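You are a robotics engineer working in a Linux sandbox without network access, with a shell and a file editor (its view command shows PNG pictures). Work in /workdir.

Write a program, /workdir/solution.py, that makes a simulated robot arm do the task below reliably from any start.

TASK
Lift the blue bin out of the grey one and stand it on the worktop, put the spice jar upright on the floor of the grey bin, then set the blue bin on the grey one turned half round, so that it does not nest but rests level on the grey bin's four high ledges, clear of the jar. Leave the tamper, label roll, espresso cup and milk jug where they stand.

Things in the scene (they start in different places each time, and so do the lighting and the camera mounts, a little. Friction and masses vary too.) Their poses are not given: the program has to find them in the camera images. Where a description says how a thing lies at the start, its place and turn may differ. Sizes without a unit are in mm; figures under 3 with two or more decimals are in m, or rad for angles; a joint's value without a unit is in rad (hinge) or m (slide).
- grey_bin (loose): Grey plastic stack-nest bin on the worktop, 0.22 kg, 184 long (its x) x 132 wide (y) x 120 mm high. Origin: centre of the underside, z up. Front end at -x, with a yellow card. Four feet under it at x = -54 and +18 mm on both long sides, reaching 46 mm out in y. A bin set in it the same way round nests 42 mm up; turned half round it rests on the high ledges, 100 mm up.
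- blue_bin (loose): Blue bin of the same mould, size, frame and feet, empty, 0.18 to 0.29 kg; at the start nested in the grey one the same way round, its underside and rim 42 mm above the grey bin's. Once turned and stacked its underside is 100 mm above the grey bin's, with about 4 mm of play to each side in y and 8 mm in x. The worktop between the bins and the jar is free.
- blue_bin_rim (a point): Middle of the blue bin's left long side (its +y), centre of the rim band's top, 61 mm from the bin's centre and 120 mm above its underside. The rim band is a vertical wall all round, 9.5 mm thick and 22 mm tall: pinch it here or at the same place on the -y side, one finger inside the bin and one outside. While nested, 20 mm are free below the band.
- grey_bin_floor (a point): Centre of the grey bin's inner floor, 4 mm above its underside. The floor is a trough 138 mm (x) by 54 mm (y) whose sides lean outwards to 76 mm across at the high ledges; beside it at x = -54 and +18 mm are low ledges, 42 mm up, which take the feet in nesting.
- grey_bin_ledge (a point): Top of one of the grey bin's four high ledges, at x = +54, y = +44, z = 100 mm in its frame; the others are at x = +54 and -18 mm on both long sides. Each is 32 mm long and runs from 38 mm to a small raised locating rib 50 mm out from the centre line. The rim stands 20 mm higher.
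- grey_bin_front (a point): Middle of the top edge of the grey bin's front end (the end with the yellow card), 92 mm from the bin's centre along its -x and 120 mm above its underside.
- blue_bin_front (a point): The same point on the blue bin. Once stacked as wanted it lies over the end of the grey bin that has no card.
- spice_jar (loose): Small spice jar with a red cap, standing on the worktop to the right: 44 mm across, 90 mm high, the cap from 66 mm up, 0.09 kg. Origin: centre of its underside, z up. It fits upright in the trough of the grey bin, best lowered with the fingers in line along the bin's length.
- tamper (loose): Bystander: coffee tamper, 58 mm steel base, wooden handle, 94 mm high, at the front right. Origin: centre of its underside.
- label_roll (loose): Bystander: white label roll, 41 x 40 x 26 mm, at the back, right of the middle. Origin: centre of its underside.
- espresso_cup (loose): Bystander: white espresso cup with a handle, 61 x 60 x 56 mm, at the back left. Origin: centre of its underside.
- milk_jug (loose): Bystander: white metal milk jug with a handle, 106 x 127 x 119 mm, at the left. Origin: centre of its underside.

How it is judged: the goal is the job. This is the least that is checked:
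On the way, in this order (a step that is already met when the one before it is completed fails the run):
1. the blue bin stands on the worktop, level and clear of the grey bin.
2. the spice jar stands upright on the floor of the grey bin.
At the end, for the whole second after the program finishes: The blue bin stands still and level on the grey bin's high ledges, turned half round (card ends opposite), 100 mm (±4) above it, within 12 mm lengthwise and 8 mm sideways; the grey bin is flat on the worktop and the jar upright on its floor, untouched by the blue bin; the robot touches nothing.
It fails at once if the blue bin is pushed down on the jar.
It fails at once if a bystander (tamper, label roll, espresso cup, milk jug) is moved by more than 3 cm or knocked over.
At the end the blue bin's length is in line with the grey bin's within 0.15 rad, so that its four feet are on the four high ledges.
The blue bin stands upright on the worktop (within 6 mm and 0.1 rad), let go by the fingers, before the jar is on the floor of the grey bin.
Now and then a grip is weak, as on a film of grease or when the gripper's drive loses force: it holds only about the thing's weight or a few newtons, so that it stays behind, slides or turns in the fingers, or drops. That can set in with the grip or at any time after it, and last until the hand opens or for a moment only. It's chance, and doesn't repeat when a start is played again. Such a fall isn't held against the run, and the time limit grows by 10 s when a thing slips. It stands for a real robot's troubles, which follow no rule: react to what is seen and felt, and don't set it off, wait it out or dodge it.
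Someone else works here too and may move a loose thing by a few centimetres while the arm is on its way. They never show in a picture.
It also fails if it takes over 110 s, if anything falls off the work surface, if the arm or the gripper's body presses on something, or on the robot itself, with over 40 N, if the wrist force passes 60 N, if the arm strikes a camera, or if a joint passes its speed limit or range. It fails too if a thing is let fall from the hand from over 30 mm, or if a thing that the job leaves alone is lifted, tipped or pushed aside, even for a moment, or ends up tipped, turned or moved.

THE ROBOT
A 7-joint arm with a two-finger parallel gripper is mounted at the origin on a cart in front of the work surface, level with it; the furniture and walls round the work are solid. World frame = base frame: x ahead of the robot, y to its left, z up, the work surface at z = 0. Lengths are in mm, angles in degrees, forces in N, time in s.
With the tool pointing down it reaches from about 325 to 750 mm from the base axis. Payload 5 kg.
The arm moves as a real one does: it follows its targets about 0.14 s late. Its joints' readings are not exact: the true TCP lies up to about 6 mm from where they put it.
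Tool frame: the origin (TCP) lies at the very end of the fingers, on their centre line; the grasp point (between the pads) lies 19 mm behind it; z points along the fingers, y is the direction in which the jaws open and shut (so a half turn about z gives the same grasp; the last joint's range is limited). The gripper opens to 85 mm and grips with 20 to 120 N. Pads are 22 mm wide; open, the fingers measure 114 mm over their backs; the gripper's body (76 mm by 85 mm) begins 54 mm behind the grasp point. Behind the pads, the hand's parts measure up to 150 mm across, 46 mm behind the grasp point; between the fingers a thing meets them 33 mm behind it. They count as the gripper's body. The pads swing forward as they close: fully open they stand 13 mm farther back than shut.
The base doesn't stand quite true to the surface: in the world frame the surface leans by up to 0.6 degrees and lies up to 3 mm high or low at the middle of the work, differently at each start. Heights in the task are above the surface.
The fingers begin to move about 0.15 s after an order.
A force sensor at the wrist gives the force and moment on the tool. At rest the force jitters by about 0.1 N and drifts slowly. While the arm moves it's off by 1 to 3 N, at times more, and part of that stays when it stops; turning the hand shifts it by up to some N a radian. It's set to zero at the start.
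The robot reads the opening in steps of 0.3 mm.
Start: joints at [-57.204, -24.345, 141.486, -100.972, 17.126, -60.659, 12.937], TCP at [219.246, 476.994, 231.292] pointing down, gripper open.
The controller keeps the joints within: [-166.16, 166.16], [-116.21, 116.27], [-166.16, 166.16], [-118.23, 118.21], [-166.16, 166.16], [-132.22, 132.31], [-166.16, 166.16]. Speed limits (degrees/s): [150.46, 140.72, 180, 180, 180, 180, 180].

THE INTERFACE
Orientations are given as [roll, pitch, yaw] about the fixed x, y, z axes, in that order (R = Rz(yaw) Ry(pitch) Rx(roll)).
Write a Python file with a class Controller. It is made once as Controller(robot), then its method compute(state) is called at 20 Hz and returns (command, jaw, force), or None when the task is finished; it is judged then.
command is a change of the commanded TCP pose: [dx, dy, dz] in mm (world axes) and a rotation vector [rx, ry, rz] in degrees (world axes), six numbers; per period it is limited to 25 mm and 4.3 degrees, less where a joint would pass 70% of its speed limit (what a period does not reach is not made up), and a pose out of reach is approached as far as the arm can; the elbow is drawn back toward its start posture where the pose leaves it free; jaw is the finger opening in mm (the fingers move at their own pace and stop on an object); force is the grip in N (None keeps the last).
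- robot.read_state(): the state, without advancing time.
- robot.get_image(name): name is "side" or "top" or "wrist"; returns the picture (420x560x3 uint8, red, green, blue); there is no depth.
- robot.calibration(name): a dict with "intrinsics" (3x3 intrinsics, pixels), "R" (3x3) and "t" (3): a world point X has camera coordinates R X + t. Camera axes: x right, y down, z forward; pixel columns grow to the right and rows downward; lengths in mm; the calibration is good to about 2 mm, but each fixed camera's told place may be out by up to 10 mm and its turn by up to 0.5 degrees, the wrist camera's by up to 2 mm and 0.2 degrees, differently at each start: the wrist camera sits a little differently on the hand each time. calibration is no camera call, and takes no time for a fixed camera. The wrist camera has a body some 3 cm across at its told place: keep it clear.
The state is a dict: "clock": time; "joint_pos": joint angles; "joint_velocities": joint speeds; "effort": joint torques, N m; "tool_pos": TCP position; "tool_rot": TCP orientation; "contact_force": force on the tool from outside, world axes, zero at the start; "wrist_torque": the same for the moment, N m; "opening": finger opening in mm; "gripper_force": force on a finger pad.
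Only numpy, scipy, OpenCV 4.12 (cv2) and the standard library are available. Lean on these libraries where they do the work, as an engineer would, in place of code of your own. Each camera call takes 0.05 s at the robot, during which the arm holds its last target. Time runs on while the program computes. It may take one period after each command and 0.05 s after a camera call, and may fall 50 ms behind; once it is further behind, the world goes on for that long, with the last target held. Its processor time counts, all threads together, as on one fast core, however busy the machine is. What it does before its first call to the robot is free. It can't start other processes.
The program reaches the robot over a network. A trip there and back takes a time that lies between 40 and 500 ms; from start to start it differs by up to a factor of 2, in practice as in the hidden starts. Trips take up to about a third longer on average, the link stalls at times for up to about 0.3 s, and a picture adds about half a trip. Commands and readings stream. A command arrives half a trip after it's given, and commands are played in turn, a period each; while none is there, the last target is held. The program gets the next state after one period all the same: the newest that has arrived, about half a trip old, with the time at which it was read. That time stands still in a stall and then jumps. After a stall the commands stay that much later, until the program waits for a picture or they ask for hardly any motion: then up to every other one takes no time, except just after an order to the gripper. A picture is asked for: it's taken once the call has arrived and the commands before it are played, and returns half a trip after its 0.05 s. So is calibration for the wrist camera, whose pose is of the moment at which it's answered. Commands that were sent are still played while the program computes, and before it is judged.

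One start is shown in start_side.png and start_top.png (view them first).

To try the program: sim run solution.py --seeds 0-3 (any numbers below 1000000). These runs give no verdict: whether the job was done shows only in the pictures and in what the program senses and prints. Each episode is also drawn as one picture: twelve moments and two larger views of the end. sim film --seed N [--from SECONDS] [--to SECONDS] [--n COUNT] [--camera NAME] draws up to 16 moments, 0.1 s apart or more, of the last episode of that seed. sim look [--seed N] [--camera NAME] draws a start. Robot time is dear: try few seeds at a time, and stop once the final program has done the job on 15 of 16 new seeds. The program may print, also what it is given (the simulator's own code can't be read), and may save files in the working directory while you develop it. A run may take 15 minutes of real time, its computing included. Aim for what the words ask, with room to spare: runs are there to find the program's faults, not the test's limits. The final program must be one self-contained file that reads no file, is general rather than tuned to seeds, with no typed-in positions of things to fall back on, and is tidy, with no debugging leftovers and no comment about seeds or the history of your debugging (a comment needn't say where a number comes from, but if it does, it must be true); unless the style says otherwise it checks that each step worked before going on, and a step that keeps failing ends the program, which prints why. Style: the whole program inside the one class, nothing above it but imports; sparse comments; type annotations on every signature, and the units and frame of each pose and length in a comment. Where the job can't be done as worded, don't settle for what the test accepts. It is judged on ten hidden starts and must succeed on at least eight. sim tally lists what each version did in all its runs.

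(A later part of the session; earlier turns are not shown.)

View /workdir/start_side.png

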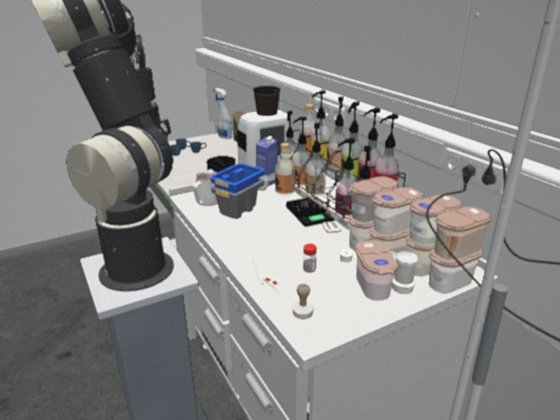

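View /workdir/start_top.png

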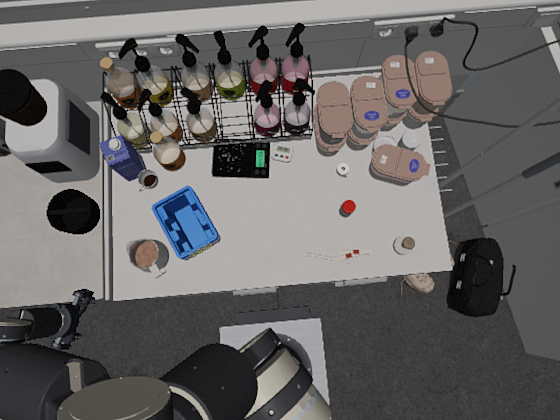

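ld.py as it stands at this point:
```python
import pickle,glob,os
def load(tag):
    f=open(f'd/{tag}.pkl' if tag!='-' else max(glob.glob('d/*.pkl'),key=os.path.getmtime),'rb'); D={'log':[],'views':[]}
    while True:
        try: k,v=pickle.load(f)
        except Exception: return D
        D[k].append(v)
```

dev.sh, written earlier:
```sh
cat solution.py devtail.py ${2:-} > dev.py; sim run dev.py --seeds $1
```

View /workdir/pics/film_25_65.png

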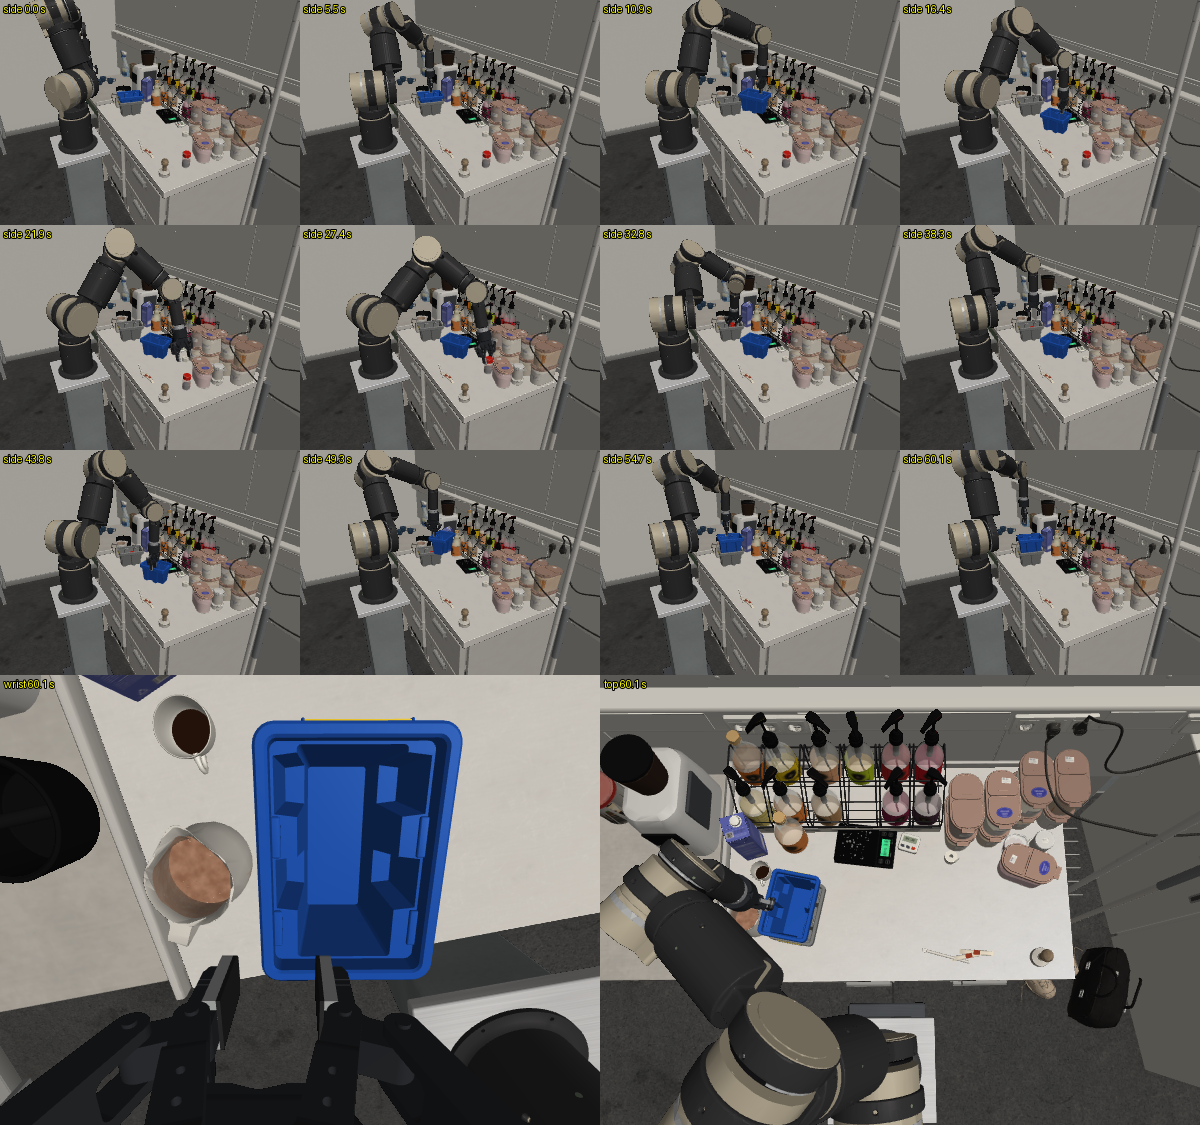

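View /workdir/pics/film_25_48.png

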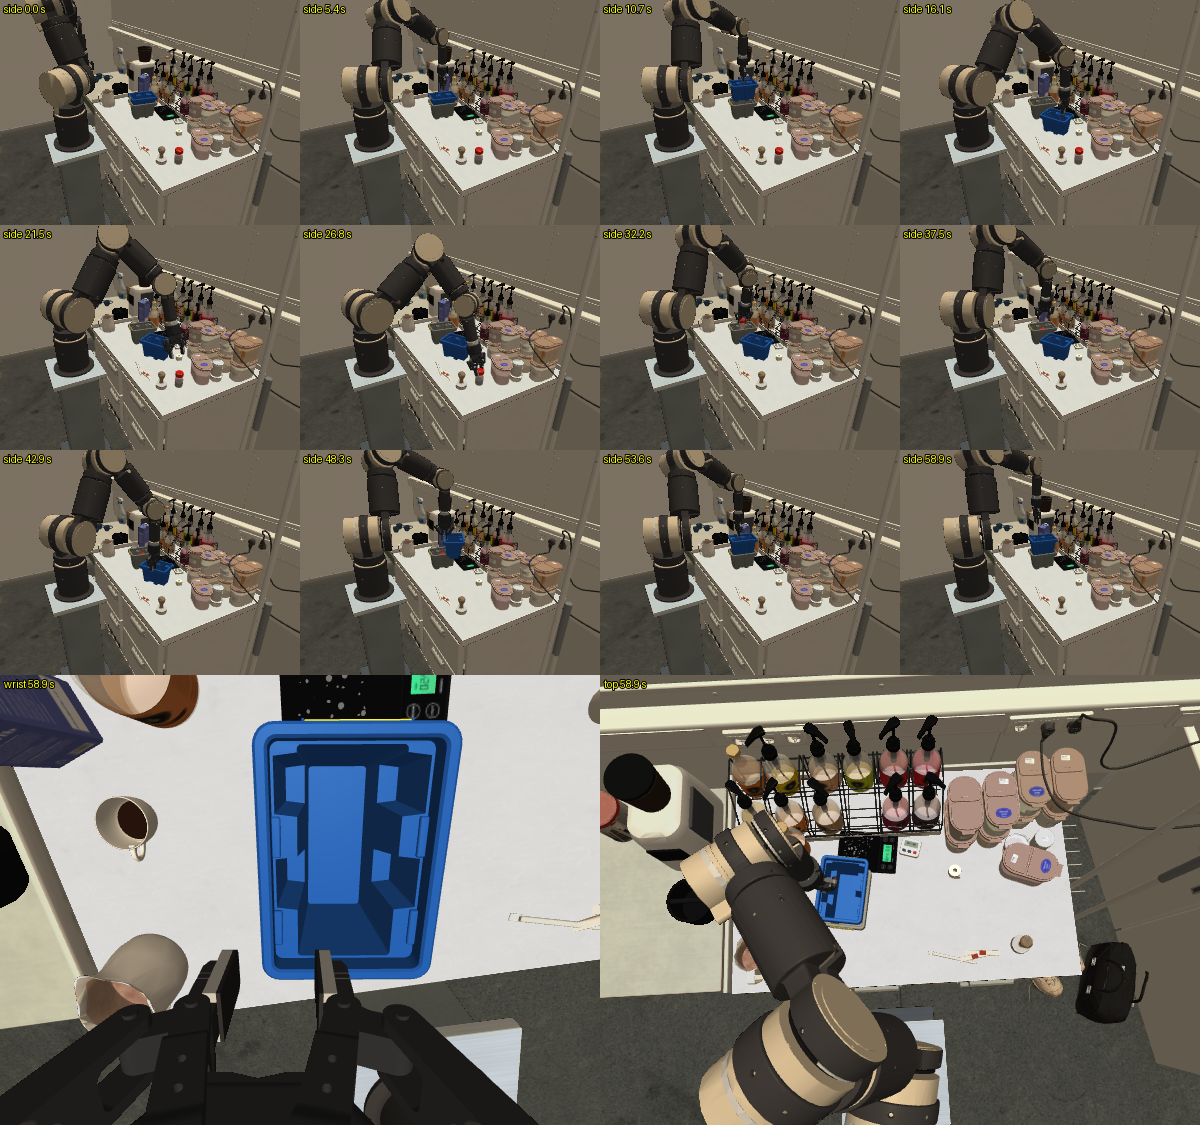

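```bash
cd /workdir && awk 'length>120' solution.py | wc -l; md5sum solution.py; sim run solution.py --seeds 100-103
```

```text
0
b2e94df51e506bac3a3aab588a3d32ed  solution.py
seed 100: ran (63.28 s, 0.15 s of it while the program computed)
  peaks (forces smoothed over 0.04 s; joint_speed as a share of its limit): {'wrist_N': 20.03, 'joint_speed': 0.4}
  printed:
     18.7 s  the blue bin stands on the worktop
     37.5 s  the jar stands in the grey bin
     45.0 s  the blue bin slid in the fingers
     61.9 s  the blue bin rests on the ledges
     61.9 s  seen in the grey bin's frame: x 0.6, y 0.9, z 99.7 mm, turned 180.2 degrees
seed 101: ran (55.0 s, 0.17 s of it while the program computed)
  peaks (forces smoothed over 0.04 s; joint_speed as a share of its limit): {'wrist_N': 17.27, 'joint_speed': 0.53}
  printed:
     18.3 s  the blue bin stands on the worktop
     37.2 s  the jar stands in the grey bin
     53.6 s  the blue bin rests on the ledges
     53.6 s  seen in the grey bin's frame: x -0.4, y 0.5, z 100.7 mm, turned 180.0 degrees
seed 102: ran (57.57 s, 0.23 s of it while the program computed)
  peaks (forces smoothed over 0.04 s; joint_speed as a share of its limit): {'wrist_N': 21.02, 'joint_speed': 0.45}; upsets: ['spice_jar was moved 26 mm at 20.1 s']
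  printed:
     19.1 s  the blue bin stands on the worktop
     38.4 s  the jar stands in the grey bin
     56.2 s  the blue bin rests on the ledges
     56.2 s  seen in the grey bin's frame: x 0.1, y 0.5, z 100.0 mm, turned 180.0 degrees
seed 103: ran (69.63 s, 0.17 s of it while the program computed)
  peaks (forces smoothed over 0.04 s; joint_speed as a share of its limit): {'wrist_N': 20.89, 'joint_speed': 0.57}; upsets: ['spice_jar was moved 18 mm at 12.5 s']
  printed:
     18.6 s  the blue bin stands on the worktop
     26.1 s  the jar slid in the fingers
     32.6 s  the jar slid in the fingers
     49.7 s  the jar stands in the grey bin
     68.3 s  the blue bin rests on the ledges
     68.3 s  seen in the grey bin's frame: x -0.1, y 1.3, z 101.2 mm, turned 180.2 degrees
seed 100 drawn, picture: /workdir/pics/film_29_100.png
seed 101 drawn, picture: /workdir/pics/film_29_101.png
seed 102 drawn, picture: /workdir/pics/film_29_102.png
seed 103 drawn, picture: /workdir/pics/film_29_103.png
4 run
```

View /workdir/pics/film_29_100.png

View /workdir/pics/film_29_103.png

```bash
cd /workdir && sim film --seed 103 --from 22 --to 38 --n 16 --camera wrist
```

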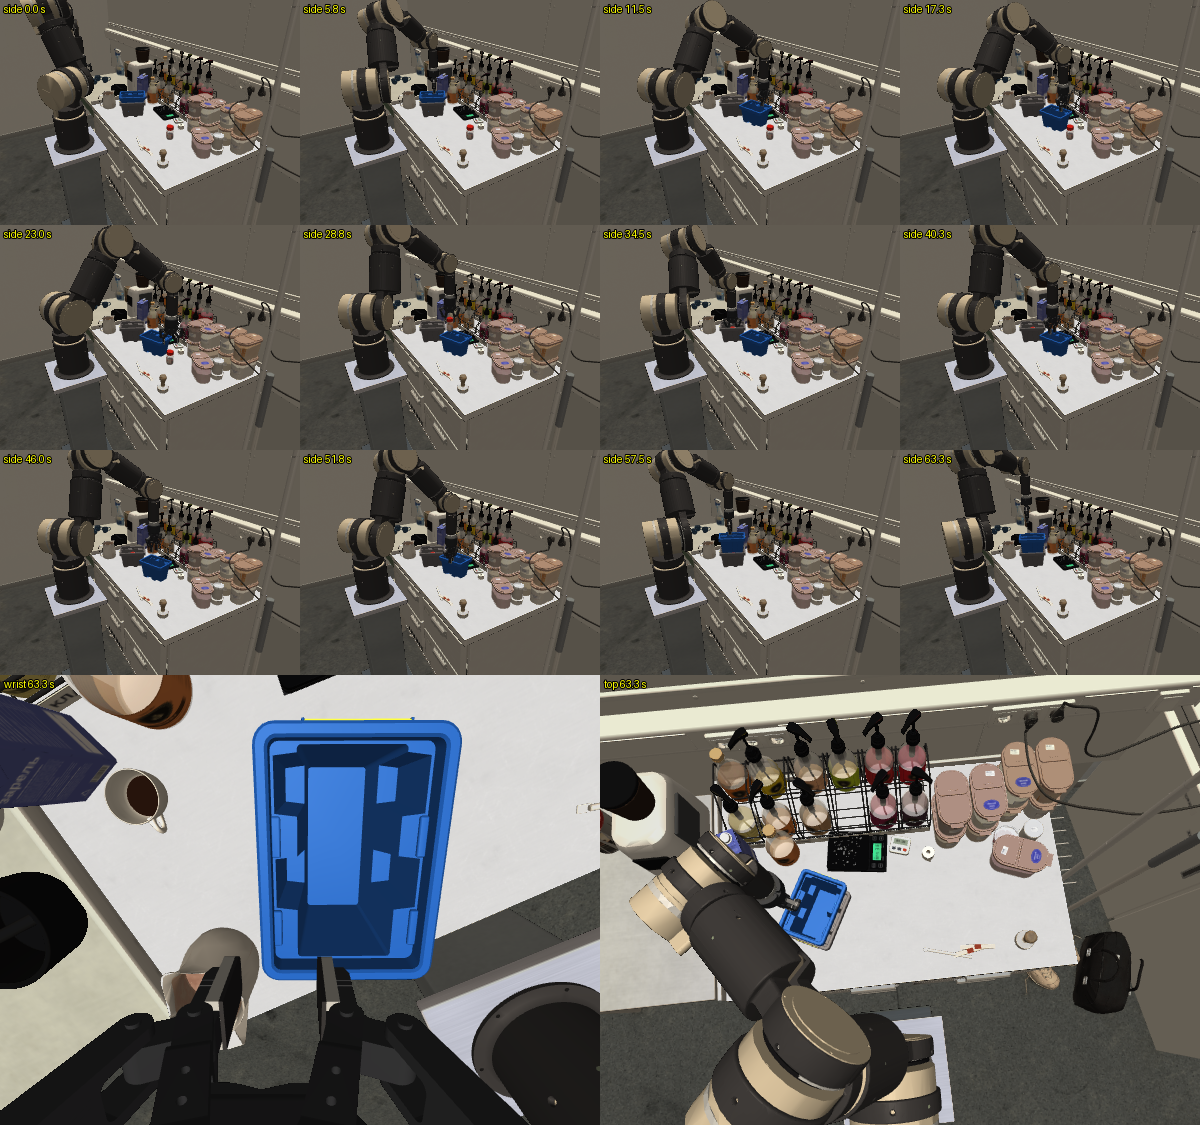

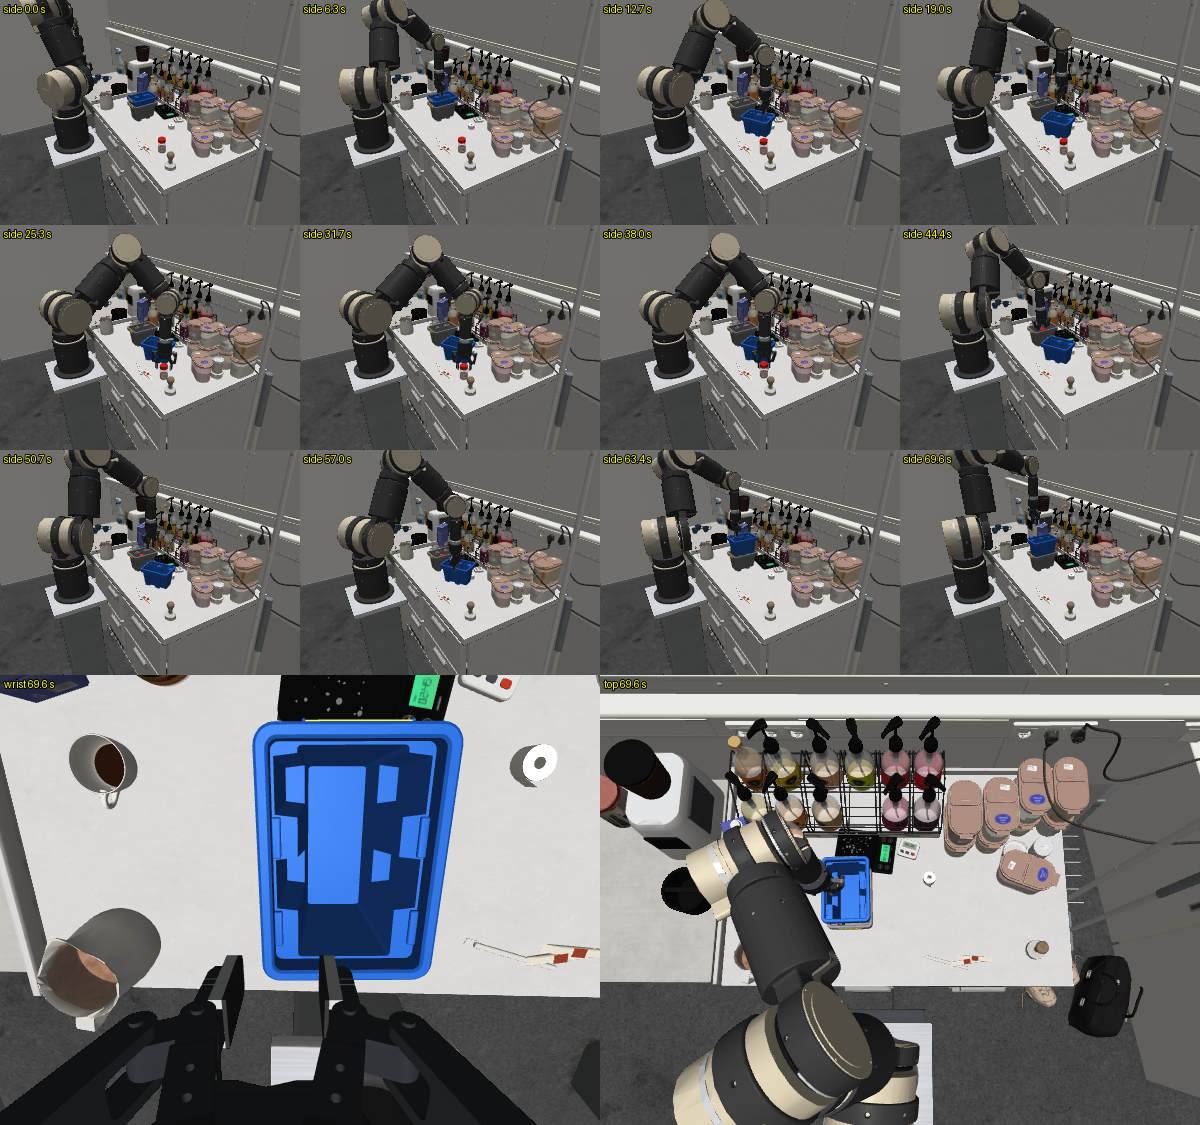

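```text
picture: /workdir/pics/part_4_103.png
```

View /workdir/pics/part_4_103.png

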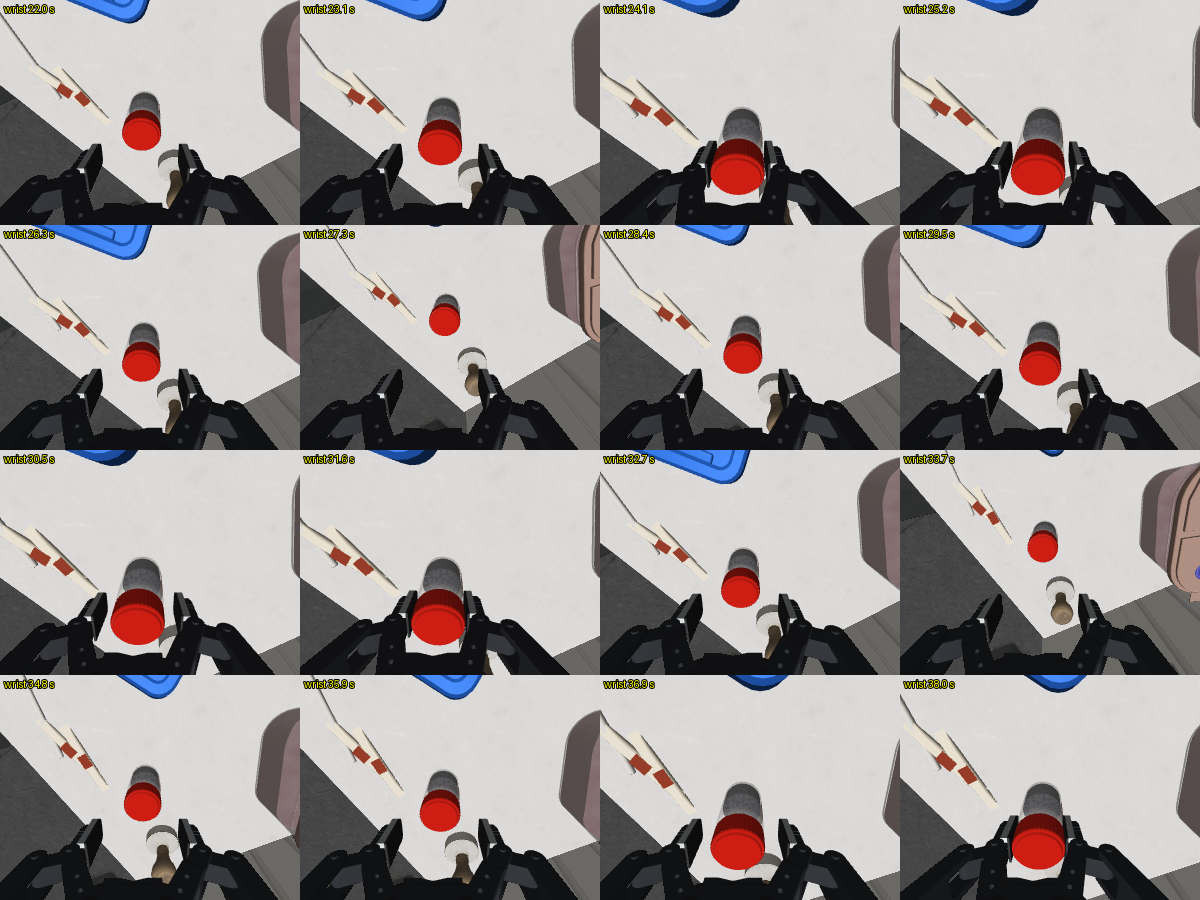

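```bash
cd /workdir && cat dev.sh devtail.py lg.py; ls -t d | head -30; sim tally | tail -40
```

```text
cat solution.py devtail.py ${2:-} > dev.py; sim run dev.py --seeds $1


import pickle, os, time
np.set_printoptions(precision=1, suppress=True, linewidth=170)
Base = Controller
class Controller(Base):
    def __init__(s, robot):
        super().__init__(robot); s.views=[]; s.f=None
    def keep(s,v):
        v['clock']=s.state['clock']; v['state']=s.state; v['poses']=(s.blue.copy(),s.grey.copy(),s.jar.copy()); v['draw']=[]; s.views.append(v); return v
    def fixed_view(s,n): return s.keep(super().fixed_view(n))
    def look(s,*a,**k):
        v=yield from super().look(*a,**k); return s.keep(v)
    def fit_bin(s,v,c,g,*a,**k):
        r=super().fit_bin(v,c,g,*a,**k); v['draw'].append((c,g,r[0])); return r
    def compute(s,st):
        if s.f is None: tag=str(int(time.time()*100)%10**7)+'_'+str(np.random.default_rng().integers(100)); print('tag',tag); s.f=open(f'd/{tag}.pkl','wb')
        try: r=super().compute(st)
        except Exception:
            import traceback; print(traceback.format_exc()); r=None
        pickle.dump(('log',(st,s.target.copy(),s.jaw)),s.f)
        for v in s.views: pickle.dump(('views',{**v,'image':v['image'].astype('u1')}),s.f)
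        s.views=[]; s.f.flush()
        return r
import sys,pickle,numpy as np,glob,os
np.set_printoptions(precision=2,suppress=True,linewidth=190)
from ld import load
D=load(sys.argv[1] if len(sys.argv)>1 else '-')
for s,t,j in D['log'][::int(sys.argv[4]) if len(sys.argv)>4 else 1]:
    if float(sys.argv[2])<=s['clock']<=float(sys.argv[3]): print(f"{s['clock']:.2f}",t[:4].round(1),s['tool_pos'].round(1),s['contact_force'].round(1),s['wrist_torque'],j,round(s['opening'],1),round(s['gripper_force'],1))
1939600_50.pkl
1925239_85.pkl
1921913_8.pkl
1914173_91.pkl
1897243_44.pkl
1897231_16.pkl
1890713_34.pkl
1890740_88.pkl
1890720_26.pkl
1890744_24.pkl
1867877_49.pkl
1867914_90.pkl
1867924_7.pkl
1867874_54.pkl
1842955_34.pkl
1842920_39.pkl
1842972_74.pkl
1798555_5.pkl
21788057_180.pkl
21781068_657.pkl
probe.pkl
version 1, probe.py: 1 runs, on seeds 0; peak wrist force 1 N, highest fall 0 mm, largest shift of a thing to be left alone 0 mm
version 2, dev.py: 1 runs, on seeds 0; peak wrist force 20 N, highest fall 32 mm, largest shift of a thing to be left alone 0 mm
version 3, dev.py: 1 runs, on seeds 0; peak wrist force 63 N, highest fall 0 mm, largest shift of a thing to be left alone 0 mm
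version 4, dev.py: 1 runs, on seeds 0; peak wrist force 38 N, highest fall 0 mm, largest shift of a thing to be left alone 0 mm
version 5, dev.py: 3 runs, on seeds 0-2; peak wrist force 16 N, highest fall 0 mm, largest shift of a thing to be left alone 0 mm
version 6, dev.py: 4 runs, on seeds 1,3-4,18; peak wrist force 18 N, highest fall 1 mm, largest shift of a thing to be left alone 0 mm
version 7, dev.py: 6 runs, on seeds 4-9; peak wrist force 24 N, highest fall 4 mm, largest shift of a thing to be left alone 0 mm
version 8, dev.py: 1 runs, on seeds 10; peak wrist force 27 N, highest fall 16 mm, largest shift of a thing to be left alone 0 mm
version 9, dev.py: 1 runs, on seeds 11; peak wrist force 5 N, highest fall 124 mm, largest shift of a thing to be left alone 0 mm
version 10, dev.py: 1 runs, on seeds 13; peak wrist force 20 N, highest fall 89 mm, largest shift of a thing to be left alone 0 mm
version 11, dev.py: 1 runs, on seeds 12; peak wrist force 47 N, highest fall 2 mm, largest shift of a thing to be left alone 0 mm
version 12, solution.py as it stands: 8 runs, on seeds 25,43,48,65,100-103; peak wrist force 32 N, highest fall 0 mm, largest shift of a thing to be left alone 0 mm
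```

```bash
cd /workdir && cat > gf.py <<'E'
import glob,os,numpy as np
from ld import load
for f in sorted(glob.glob('d/1*.pkl'),key=os.path.getmtime)[-18:]:
    tag=os.path.basename(f)[:-4]
    L=load(tag)['log']
    for i in range(1,len(L)):
        if L[i][2]==0 and L[i-1][2]>0:
            seg=L[i:i+45]
            k=next((n for n,(s,t,j) in enumerate(seg) if s['gripper_force']>3),None)
            if k is None: continue
            print(tag,f"{seg[0][0]['clock']:.1f}",'op',round(seg[k+3][0]['opening']),' '.join(f"{s['gripper_force']:.0f}"+('' if j==0 else '*') for s,t,j in L[i+k:i+k+34]))
E
python3 gf.py
```

```bash
cd /workdir && sim film --seed 103 --from 23.9 --to 25.4 --n 16 --camera wrist
```

```text
1798555_5 6.9 op 8 15 80 80 80 80 80 80 80 80 80 80 80 80 80 80 80 80 80 79 79 79 79 79 79 79 79 79 79 79 79 79 79 79 79
1798555_5 23.4 op 42 29 29 29 29 29 29 29 29 29 29 29 29 29 30 30 31 31 31 31 31 31 31 31 31 31 31 31 31 31 31 31 31 31 31
1798555_5 55.9 op 7 25 72 81 81 81 81 81 81 81 81 81 79 79 79 79 79 79 79 79 79 79 79 79 79 79 79 79 79 79 79 79 79 79 79
1842972_74 6.0 op 8 55 79 79 79 79 79 17 12 6 6 6 6 6 6 5 5 4 4 3 5 5 5 5 6 6 6 6 6 6 6 6 6* 6* 6*
1842972_74 14.3 op 8 81 79 78 78 79 79 79 79 79 79 79 79 78 78 78 78 78 78 78 78 78 78 78 78 78 78 78 78 78 78 78 78 78 78
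1842920_39 6.0 op 8 13 80 80 80 80 80 80 80 80 80 80 79 79 79 79 79 79 79 79 79 79 79 79 79 79 79 79 79 79 79 79 79 79 79
1842920_39 21.3 op 41 40 39 39 39 39 39 39 39 39 39 39 40 39 39 40 40 41 41 41 41 41 41 41 41 41 41 41 41 41 41 41 41 41 41
1842920_39 41.3 op 7 80 80 80 81 81 81 81 81 81 80 79 79 79 78 78 78 78 78 78 78 78 78 78 78 78 78 78 78 78 78 78 78 78 78
1842955_34 6.0 op 8 80 80 80 81 80 80 80 80 80 80 80 80 80 80 80 80 80 80 80 80 80 80 80 80 80 80 80 80 80 80 80 80 80 80
1842955_34 22.0 op 41 40 39 39 39 39 39 39 39 39 39 39 40 40 40 40 40 40 40 40 40 40 40 40 40 40 40 40 40 40 40 40 40 40 40
1842955_34 43.2 op 8 80 80 80 80 80 80 25 24 24 24 24 24 24 24 24 24 24 24 24 24 23 22 21 20 19 18 20 24 24 24 24 24 24 24
1842955_34 51.3 op 8 12 80 80 80 80 80 80 80 80 80 80 80 79 78 78 78 78 78 78 78 78 78 78 78 78 78 78 78 78 78 78 78 78 78
1867874_54 5.7 op 8 80 80 80 80 80 80 80 80 80 80 79 79 79 79 79 79 79 79 79 79 79 79 79 79 79 79 79 79 79 79 79 79 79 79
1867874_54 21.4 op 41 40 40 40 40 40 40 40 40 40 40 40 40 40 40 40 40 40 40 41 41 41 41 40 40 40 40 40 40 40 40 40 40 40 40
1867924_7 6.1 op 8 12 80 80 80 80 80 80 80 80 80 80 79 79 79 79 79 79 79 79 79 79 79 79 79 79 79 79 79 79 79 79 79 79 79
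1867924_7 35.8 op 41 22 38 38 38 38 38 38 38 38 38 38 39 40 40 40 41 41 41 41 41 41 41 41 41 41 41 41 41 41 41 41 41 41 41
1867924_7 53.1 op 8 81 80 80 80 80 80 80 80 80 80 79 79 79 79 79 79 79 79 79 79 79 79 79 79 79 79 79 79 32 20 16 11 0 0*
1867924_7 66.8 op 8 81 81 82 82 82 82 82 81 81 81 81 82 83 83 82 82 81 81 80 80 80 80 80 80 80 80 80 80 80 80 80 80 80 80
1867914_90 6.4 op 8 80 80 80 79 79 79 79 79 79 79 78 78 78 78 78 78 78 78 78 78 78 78 78 78 78 78 78 78 78 78 78 78 78 78
1867914_90 22.9 op 42 40 39 39 39 41 42 8 6 6 6 6 6 4 3 4 5 6 6 6 6 6 6 6 6 6 6 6 6 6 6 6 6* 6* 6*
1867914_90 30.4 op 42 41 39 39 39 39 39 39 39 39 39 40 40 41 41 41 41 41 41 41 41 41 41 41 41 41 41 41 41 41 41 41 41 41 41
1867877_49 6.0 op 8 53 80 79 80 80 80 31 26 23 23 23 22 22 22 22 22 21 21 20 18 17 16 21 22 22 22 22 22 22 22 22 22 22* 22*
1867877_49 14.5 op 8 53 79 78 78 79 63 13 8 8 8 8 8 8 8 8 8 7 7 6 5 5 7 7 7 8 8 8 8 8 8 8 8 8* 8*
1867877_49 23.0 op 8 81 79 79 79 79 79 79 79 79 79 79 78 78 78 78 78 79 79 79 79 79 79 79 79 79 79 79 79 79 79 79 79 79 79
1867877_49 41.0 op 41 38 38 38 38 38 38 38 38 38 38 38 39 40 41 41 41 41 41 41 41 41 41 41 41 41 41 41 41 41 41 41 41 41 41
1890744_24 6.2 op 8 80 79 79 79 79 79 79 79 79 78 78 78 78 78 78 78 78 78 78 78 78 78 78 78 78 78 78 78 78 78 78 78 78 78
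1890744_24 21.8 op 42 40 40 40 40 40 40 40 40 40 40 40 41 41 41 41 41 41 41 41 41 41 41 41 41 41 41 41 41 41 41 41 41 41 41
1890744_24 41.3 op 7 80 79 78 78 78 78 78 78 78 78 78 78 78 78 78 78 78 78 78 78 78 78 78 78 78 78 78 78 78 78 78 78 78 78
1890720_26 6.2 op 8 80 80 80 80 80 80 80 80 80 80 80 80 80 80 80 80 80 80 80 80 80 80 80 80 80 80 80 80 80 80 80 80 80 80
1890720_26 24.1 op 42 24 39 39 39 39 39 39 39 39 39 39 39 39 40 40 40 40 40 40 40 40 40 40 40 40 40 40 40 40 40 40 40 40 40
1890720_26 43.4 op 8 80 80 80 80 79 79 79 79 79 79 78 78 78 78 78 78 78 78 78 78 78 78 78 78 78 78 78 78 78 78 78 78 78 78
1890740_88 5.9 op 8 80 80 80 80 80 28 15 14 14 14 14 14 14 13 13 12 11 10 11 13 13 13 13 14 14 14 14 14 14 14 14 14* 15* 15*
1890740_88 13.9 op 8 79 80 80 80 80 80 80 80 80 80 80 80 80 80 79 79 79 79 79 79 79 79 79 79 79 79 79 79 79 79 79 79 79 79
1890740_88 31.0 op 41 38 38 38 42 42 42 42 42 42 42 42 42 41 38 37 37 37 37 37 37 37 37 37 37 37 37 37 37 37 37 37 37 37 37
1890740_88 50.6 op 8 80 80 80 80 80 80 80 80 80 79 79 79 78 78 78 78 78 78 78 78 78 78 78 78 78 78 78 78 78 78 78 78 78 78
1890713_34 6.4 op 8 80 80 80 80 79 79 80 80 79 79 78 78 78 78 78 78 78 78 78 78 78 78 78 78 78 78 78 78 78 78 78 78 78 78
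1890713_34 22.6 op 42 39 39 39 39 39 39 39 39 39 39 40 41 41 41 41 41 41 41 41 41 41 41 41 41 41 41 41 41 41 41 41 41 41 41
1890713_34 39.8 op 8 52 80 80 80 80 17 8 8 7 7 7 7 7 7 7 6 6 5 7 7 7 7 7 7 7 7 7 7 7 7 7 8 8* 8*
1890713_34 47.8 op 8 52 80 79 79 79 79 79 79 79 79 79 78 78 78 78 78 78 78 78 78 78 78 78 78 78 78 78 78 78 78 78 78 78 78
1890713_34 67.6 op 8 80 80 80 80 80 80 80 80 79 79 78 78 78 78 78 78 78 78 78 78 78 78 78 78 78 78 78 78 78 78 78 78 78 78
1897231_16 5.9 op 8 81 80 79 79 79 79 79 79 79 79 79 78 78 78 78 78 78 78 78 78 78 78 78 78 78 78 78 78 78 78 78 78 78 78
1897231_16 22.9 op 41 39 39 39 39 39 39 39 39 39 39 39 40 40 40 40 40 40 40 40 40 40 40 40 40 40 40 40 40 40 40 40 40 40 40
1897231_16 42.6 op 7 10 80 80 80 80 80 80 80 80 80 80 79 79 78 78 78 78 78 78 78 78 78 78 78 78 78 78 78 78 78 78 78 78 78
1897243_44 5.8 op 8 80 80 80 80 80 80 80 80 80 79 79 79 78 79 79 79 79 79 79 79 79 79 79 79 79 79 79 79 79 79 79 78 78 79
1897243_44 22.7 op 41 38 38 38 39 39 39 39 39 39 38 39 40 40 40 40 40 40 40 40 40 40 40 40 40 40 40 40 40 40 40 40 40 40 40
1897243_44 41.9 op 8 80 80 80 80 80 80 80 80 80 80 79 78 78 78 78 78 78 78 78 78 78 78 78 78 78 78 78 78 78 78 78 78 78 78
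1914173_91 6.2 op 8 55 55 79 79 79 79 79 79 79 79 79 79 79 79 78 78 78 78 78 78 78 78 78 78 78 78 78 78 78 78 78 78 78 78
1914173_91 22.7 op 42 39 39 39 39 39 39 39 39 39 39 39 39 40 41 41 41 41 41 41 41 41 41 41 41 41 41 41 41 41 41 41 41 41 41
1914173_91 41.1 op 8 14 79 79 79 79 79 79 79 79 79 79 78 78 78 78 78 78 78 78 78 78 78 78 78 78 78 78 78 78 78 78 78 78 78
1921913_8 6.0 op 8 52 80 80 80 80 80 80 80 80 80 80 80 79 79 79 79 79 79 79 79 79 79 79 79 79 79 79 79 79 79 79 79 79 79
1925239_85 6.0 op 8 12 80 80 80 80 80 80 80 80 80 80 80 80 79 79 79 79 79 79 79 79 79 79 79 79 79 79 79 79 79 79 79 79 79
1925239_85 23.6 op 41 38 38 38 39 41 41 5 2 2 2 2 2 1 1 1 1* 2* 2* 2* 2* 2* 2* 0* 0* 0* 0* 0* 0* 0* 0* 0* 0* 0* 0*
1925239_85 30.4 op 41 5 39 39 39 39 39 39 39 39 39 39 40 40 40 40 40 40 40 40 40 40 40 40 40 40 40 40 40 40 40 40 40 40 40
1939600_50 5.7 op 8 51 80 80 80 80 80 80 80 80 80 80 80 79 79 79 79 78 79 78 79 79 79 79 79 79 79 79 79 79 79 79 79 79 79
1939600_50 21.9 op 42 41 39 39 39 39 39 39 39 39 39 39 39 39 40 40 40 40 40 40 40 40 40 40 40 40 40 40 40 40 40 40 40 40 40
1939600_50 43.4 op 8 51 80 80 80 80 80 80 80 80 80 80 80 80 79 79 79 79 79 79 79 79 79 79 79 79 79 79 79 79 79 79 79 79 79
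1939600_50 58.0 op 8 80 80 80 81 81 33 27 26 26 26 26 26 26 26 26* 26* 26* 26* 26* 26* 26* 26* 9* 0* 0* 0* 0* 0* 0* 0* 0* 0* 0* 0*
1939600_50 65.1 op 8 80 80 79 79 79 80 80 80 80 80 80 80 79 79 79 79 79 79 79 79 79 79 79 79 79 79 79 79 79 79 79 79 79 79
```

```text
picture: /workdir/pics/part_5_103.png
```

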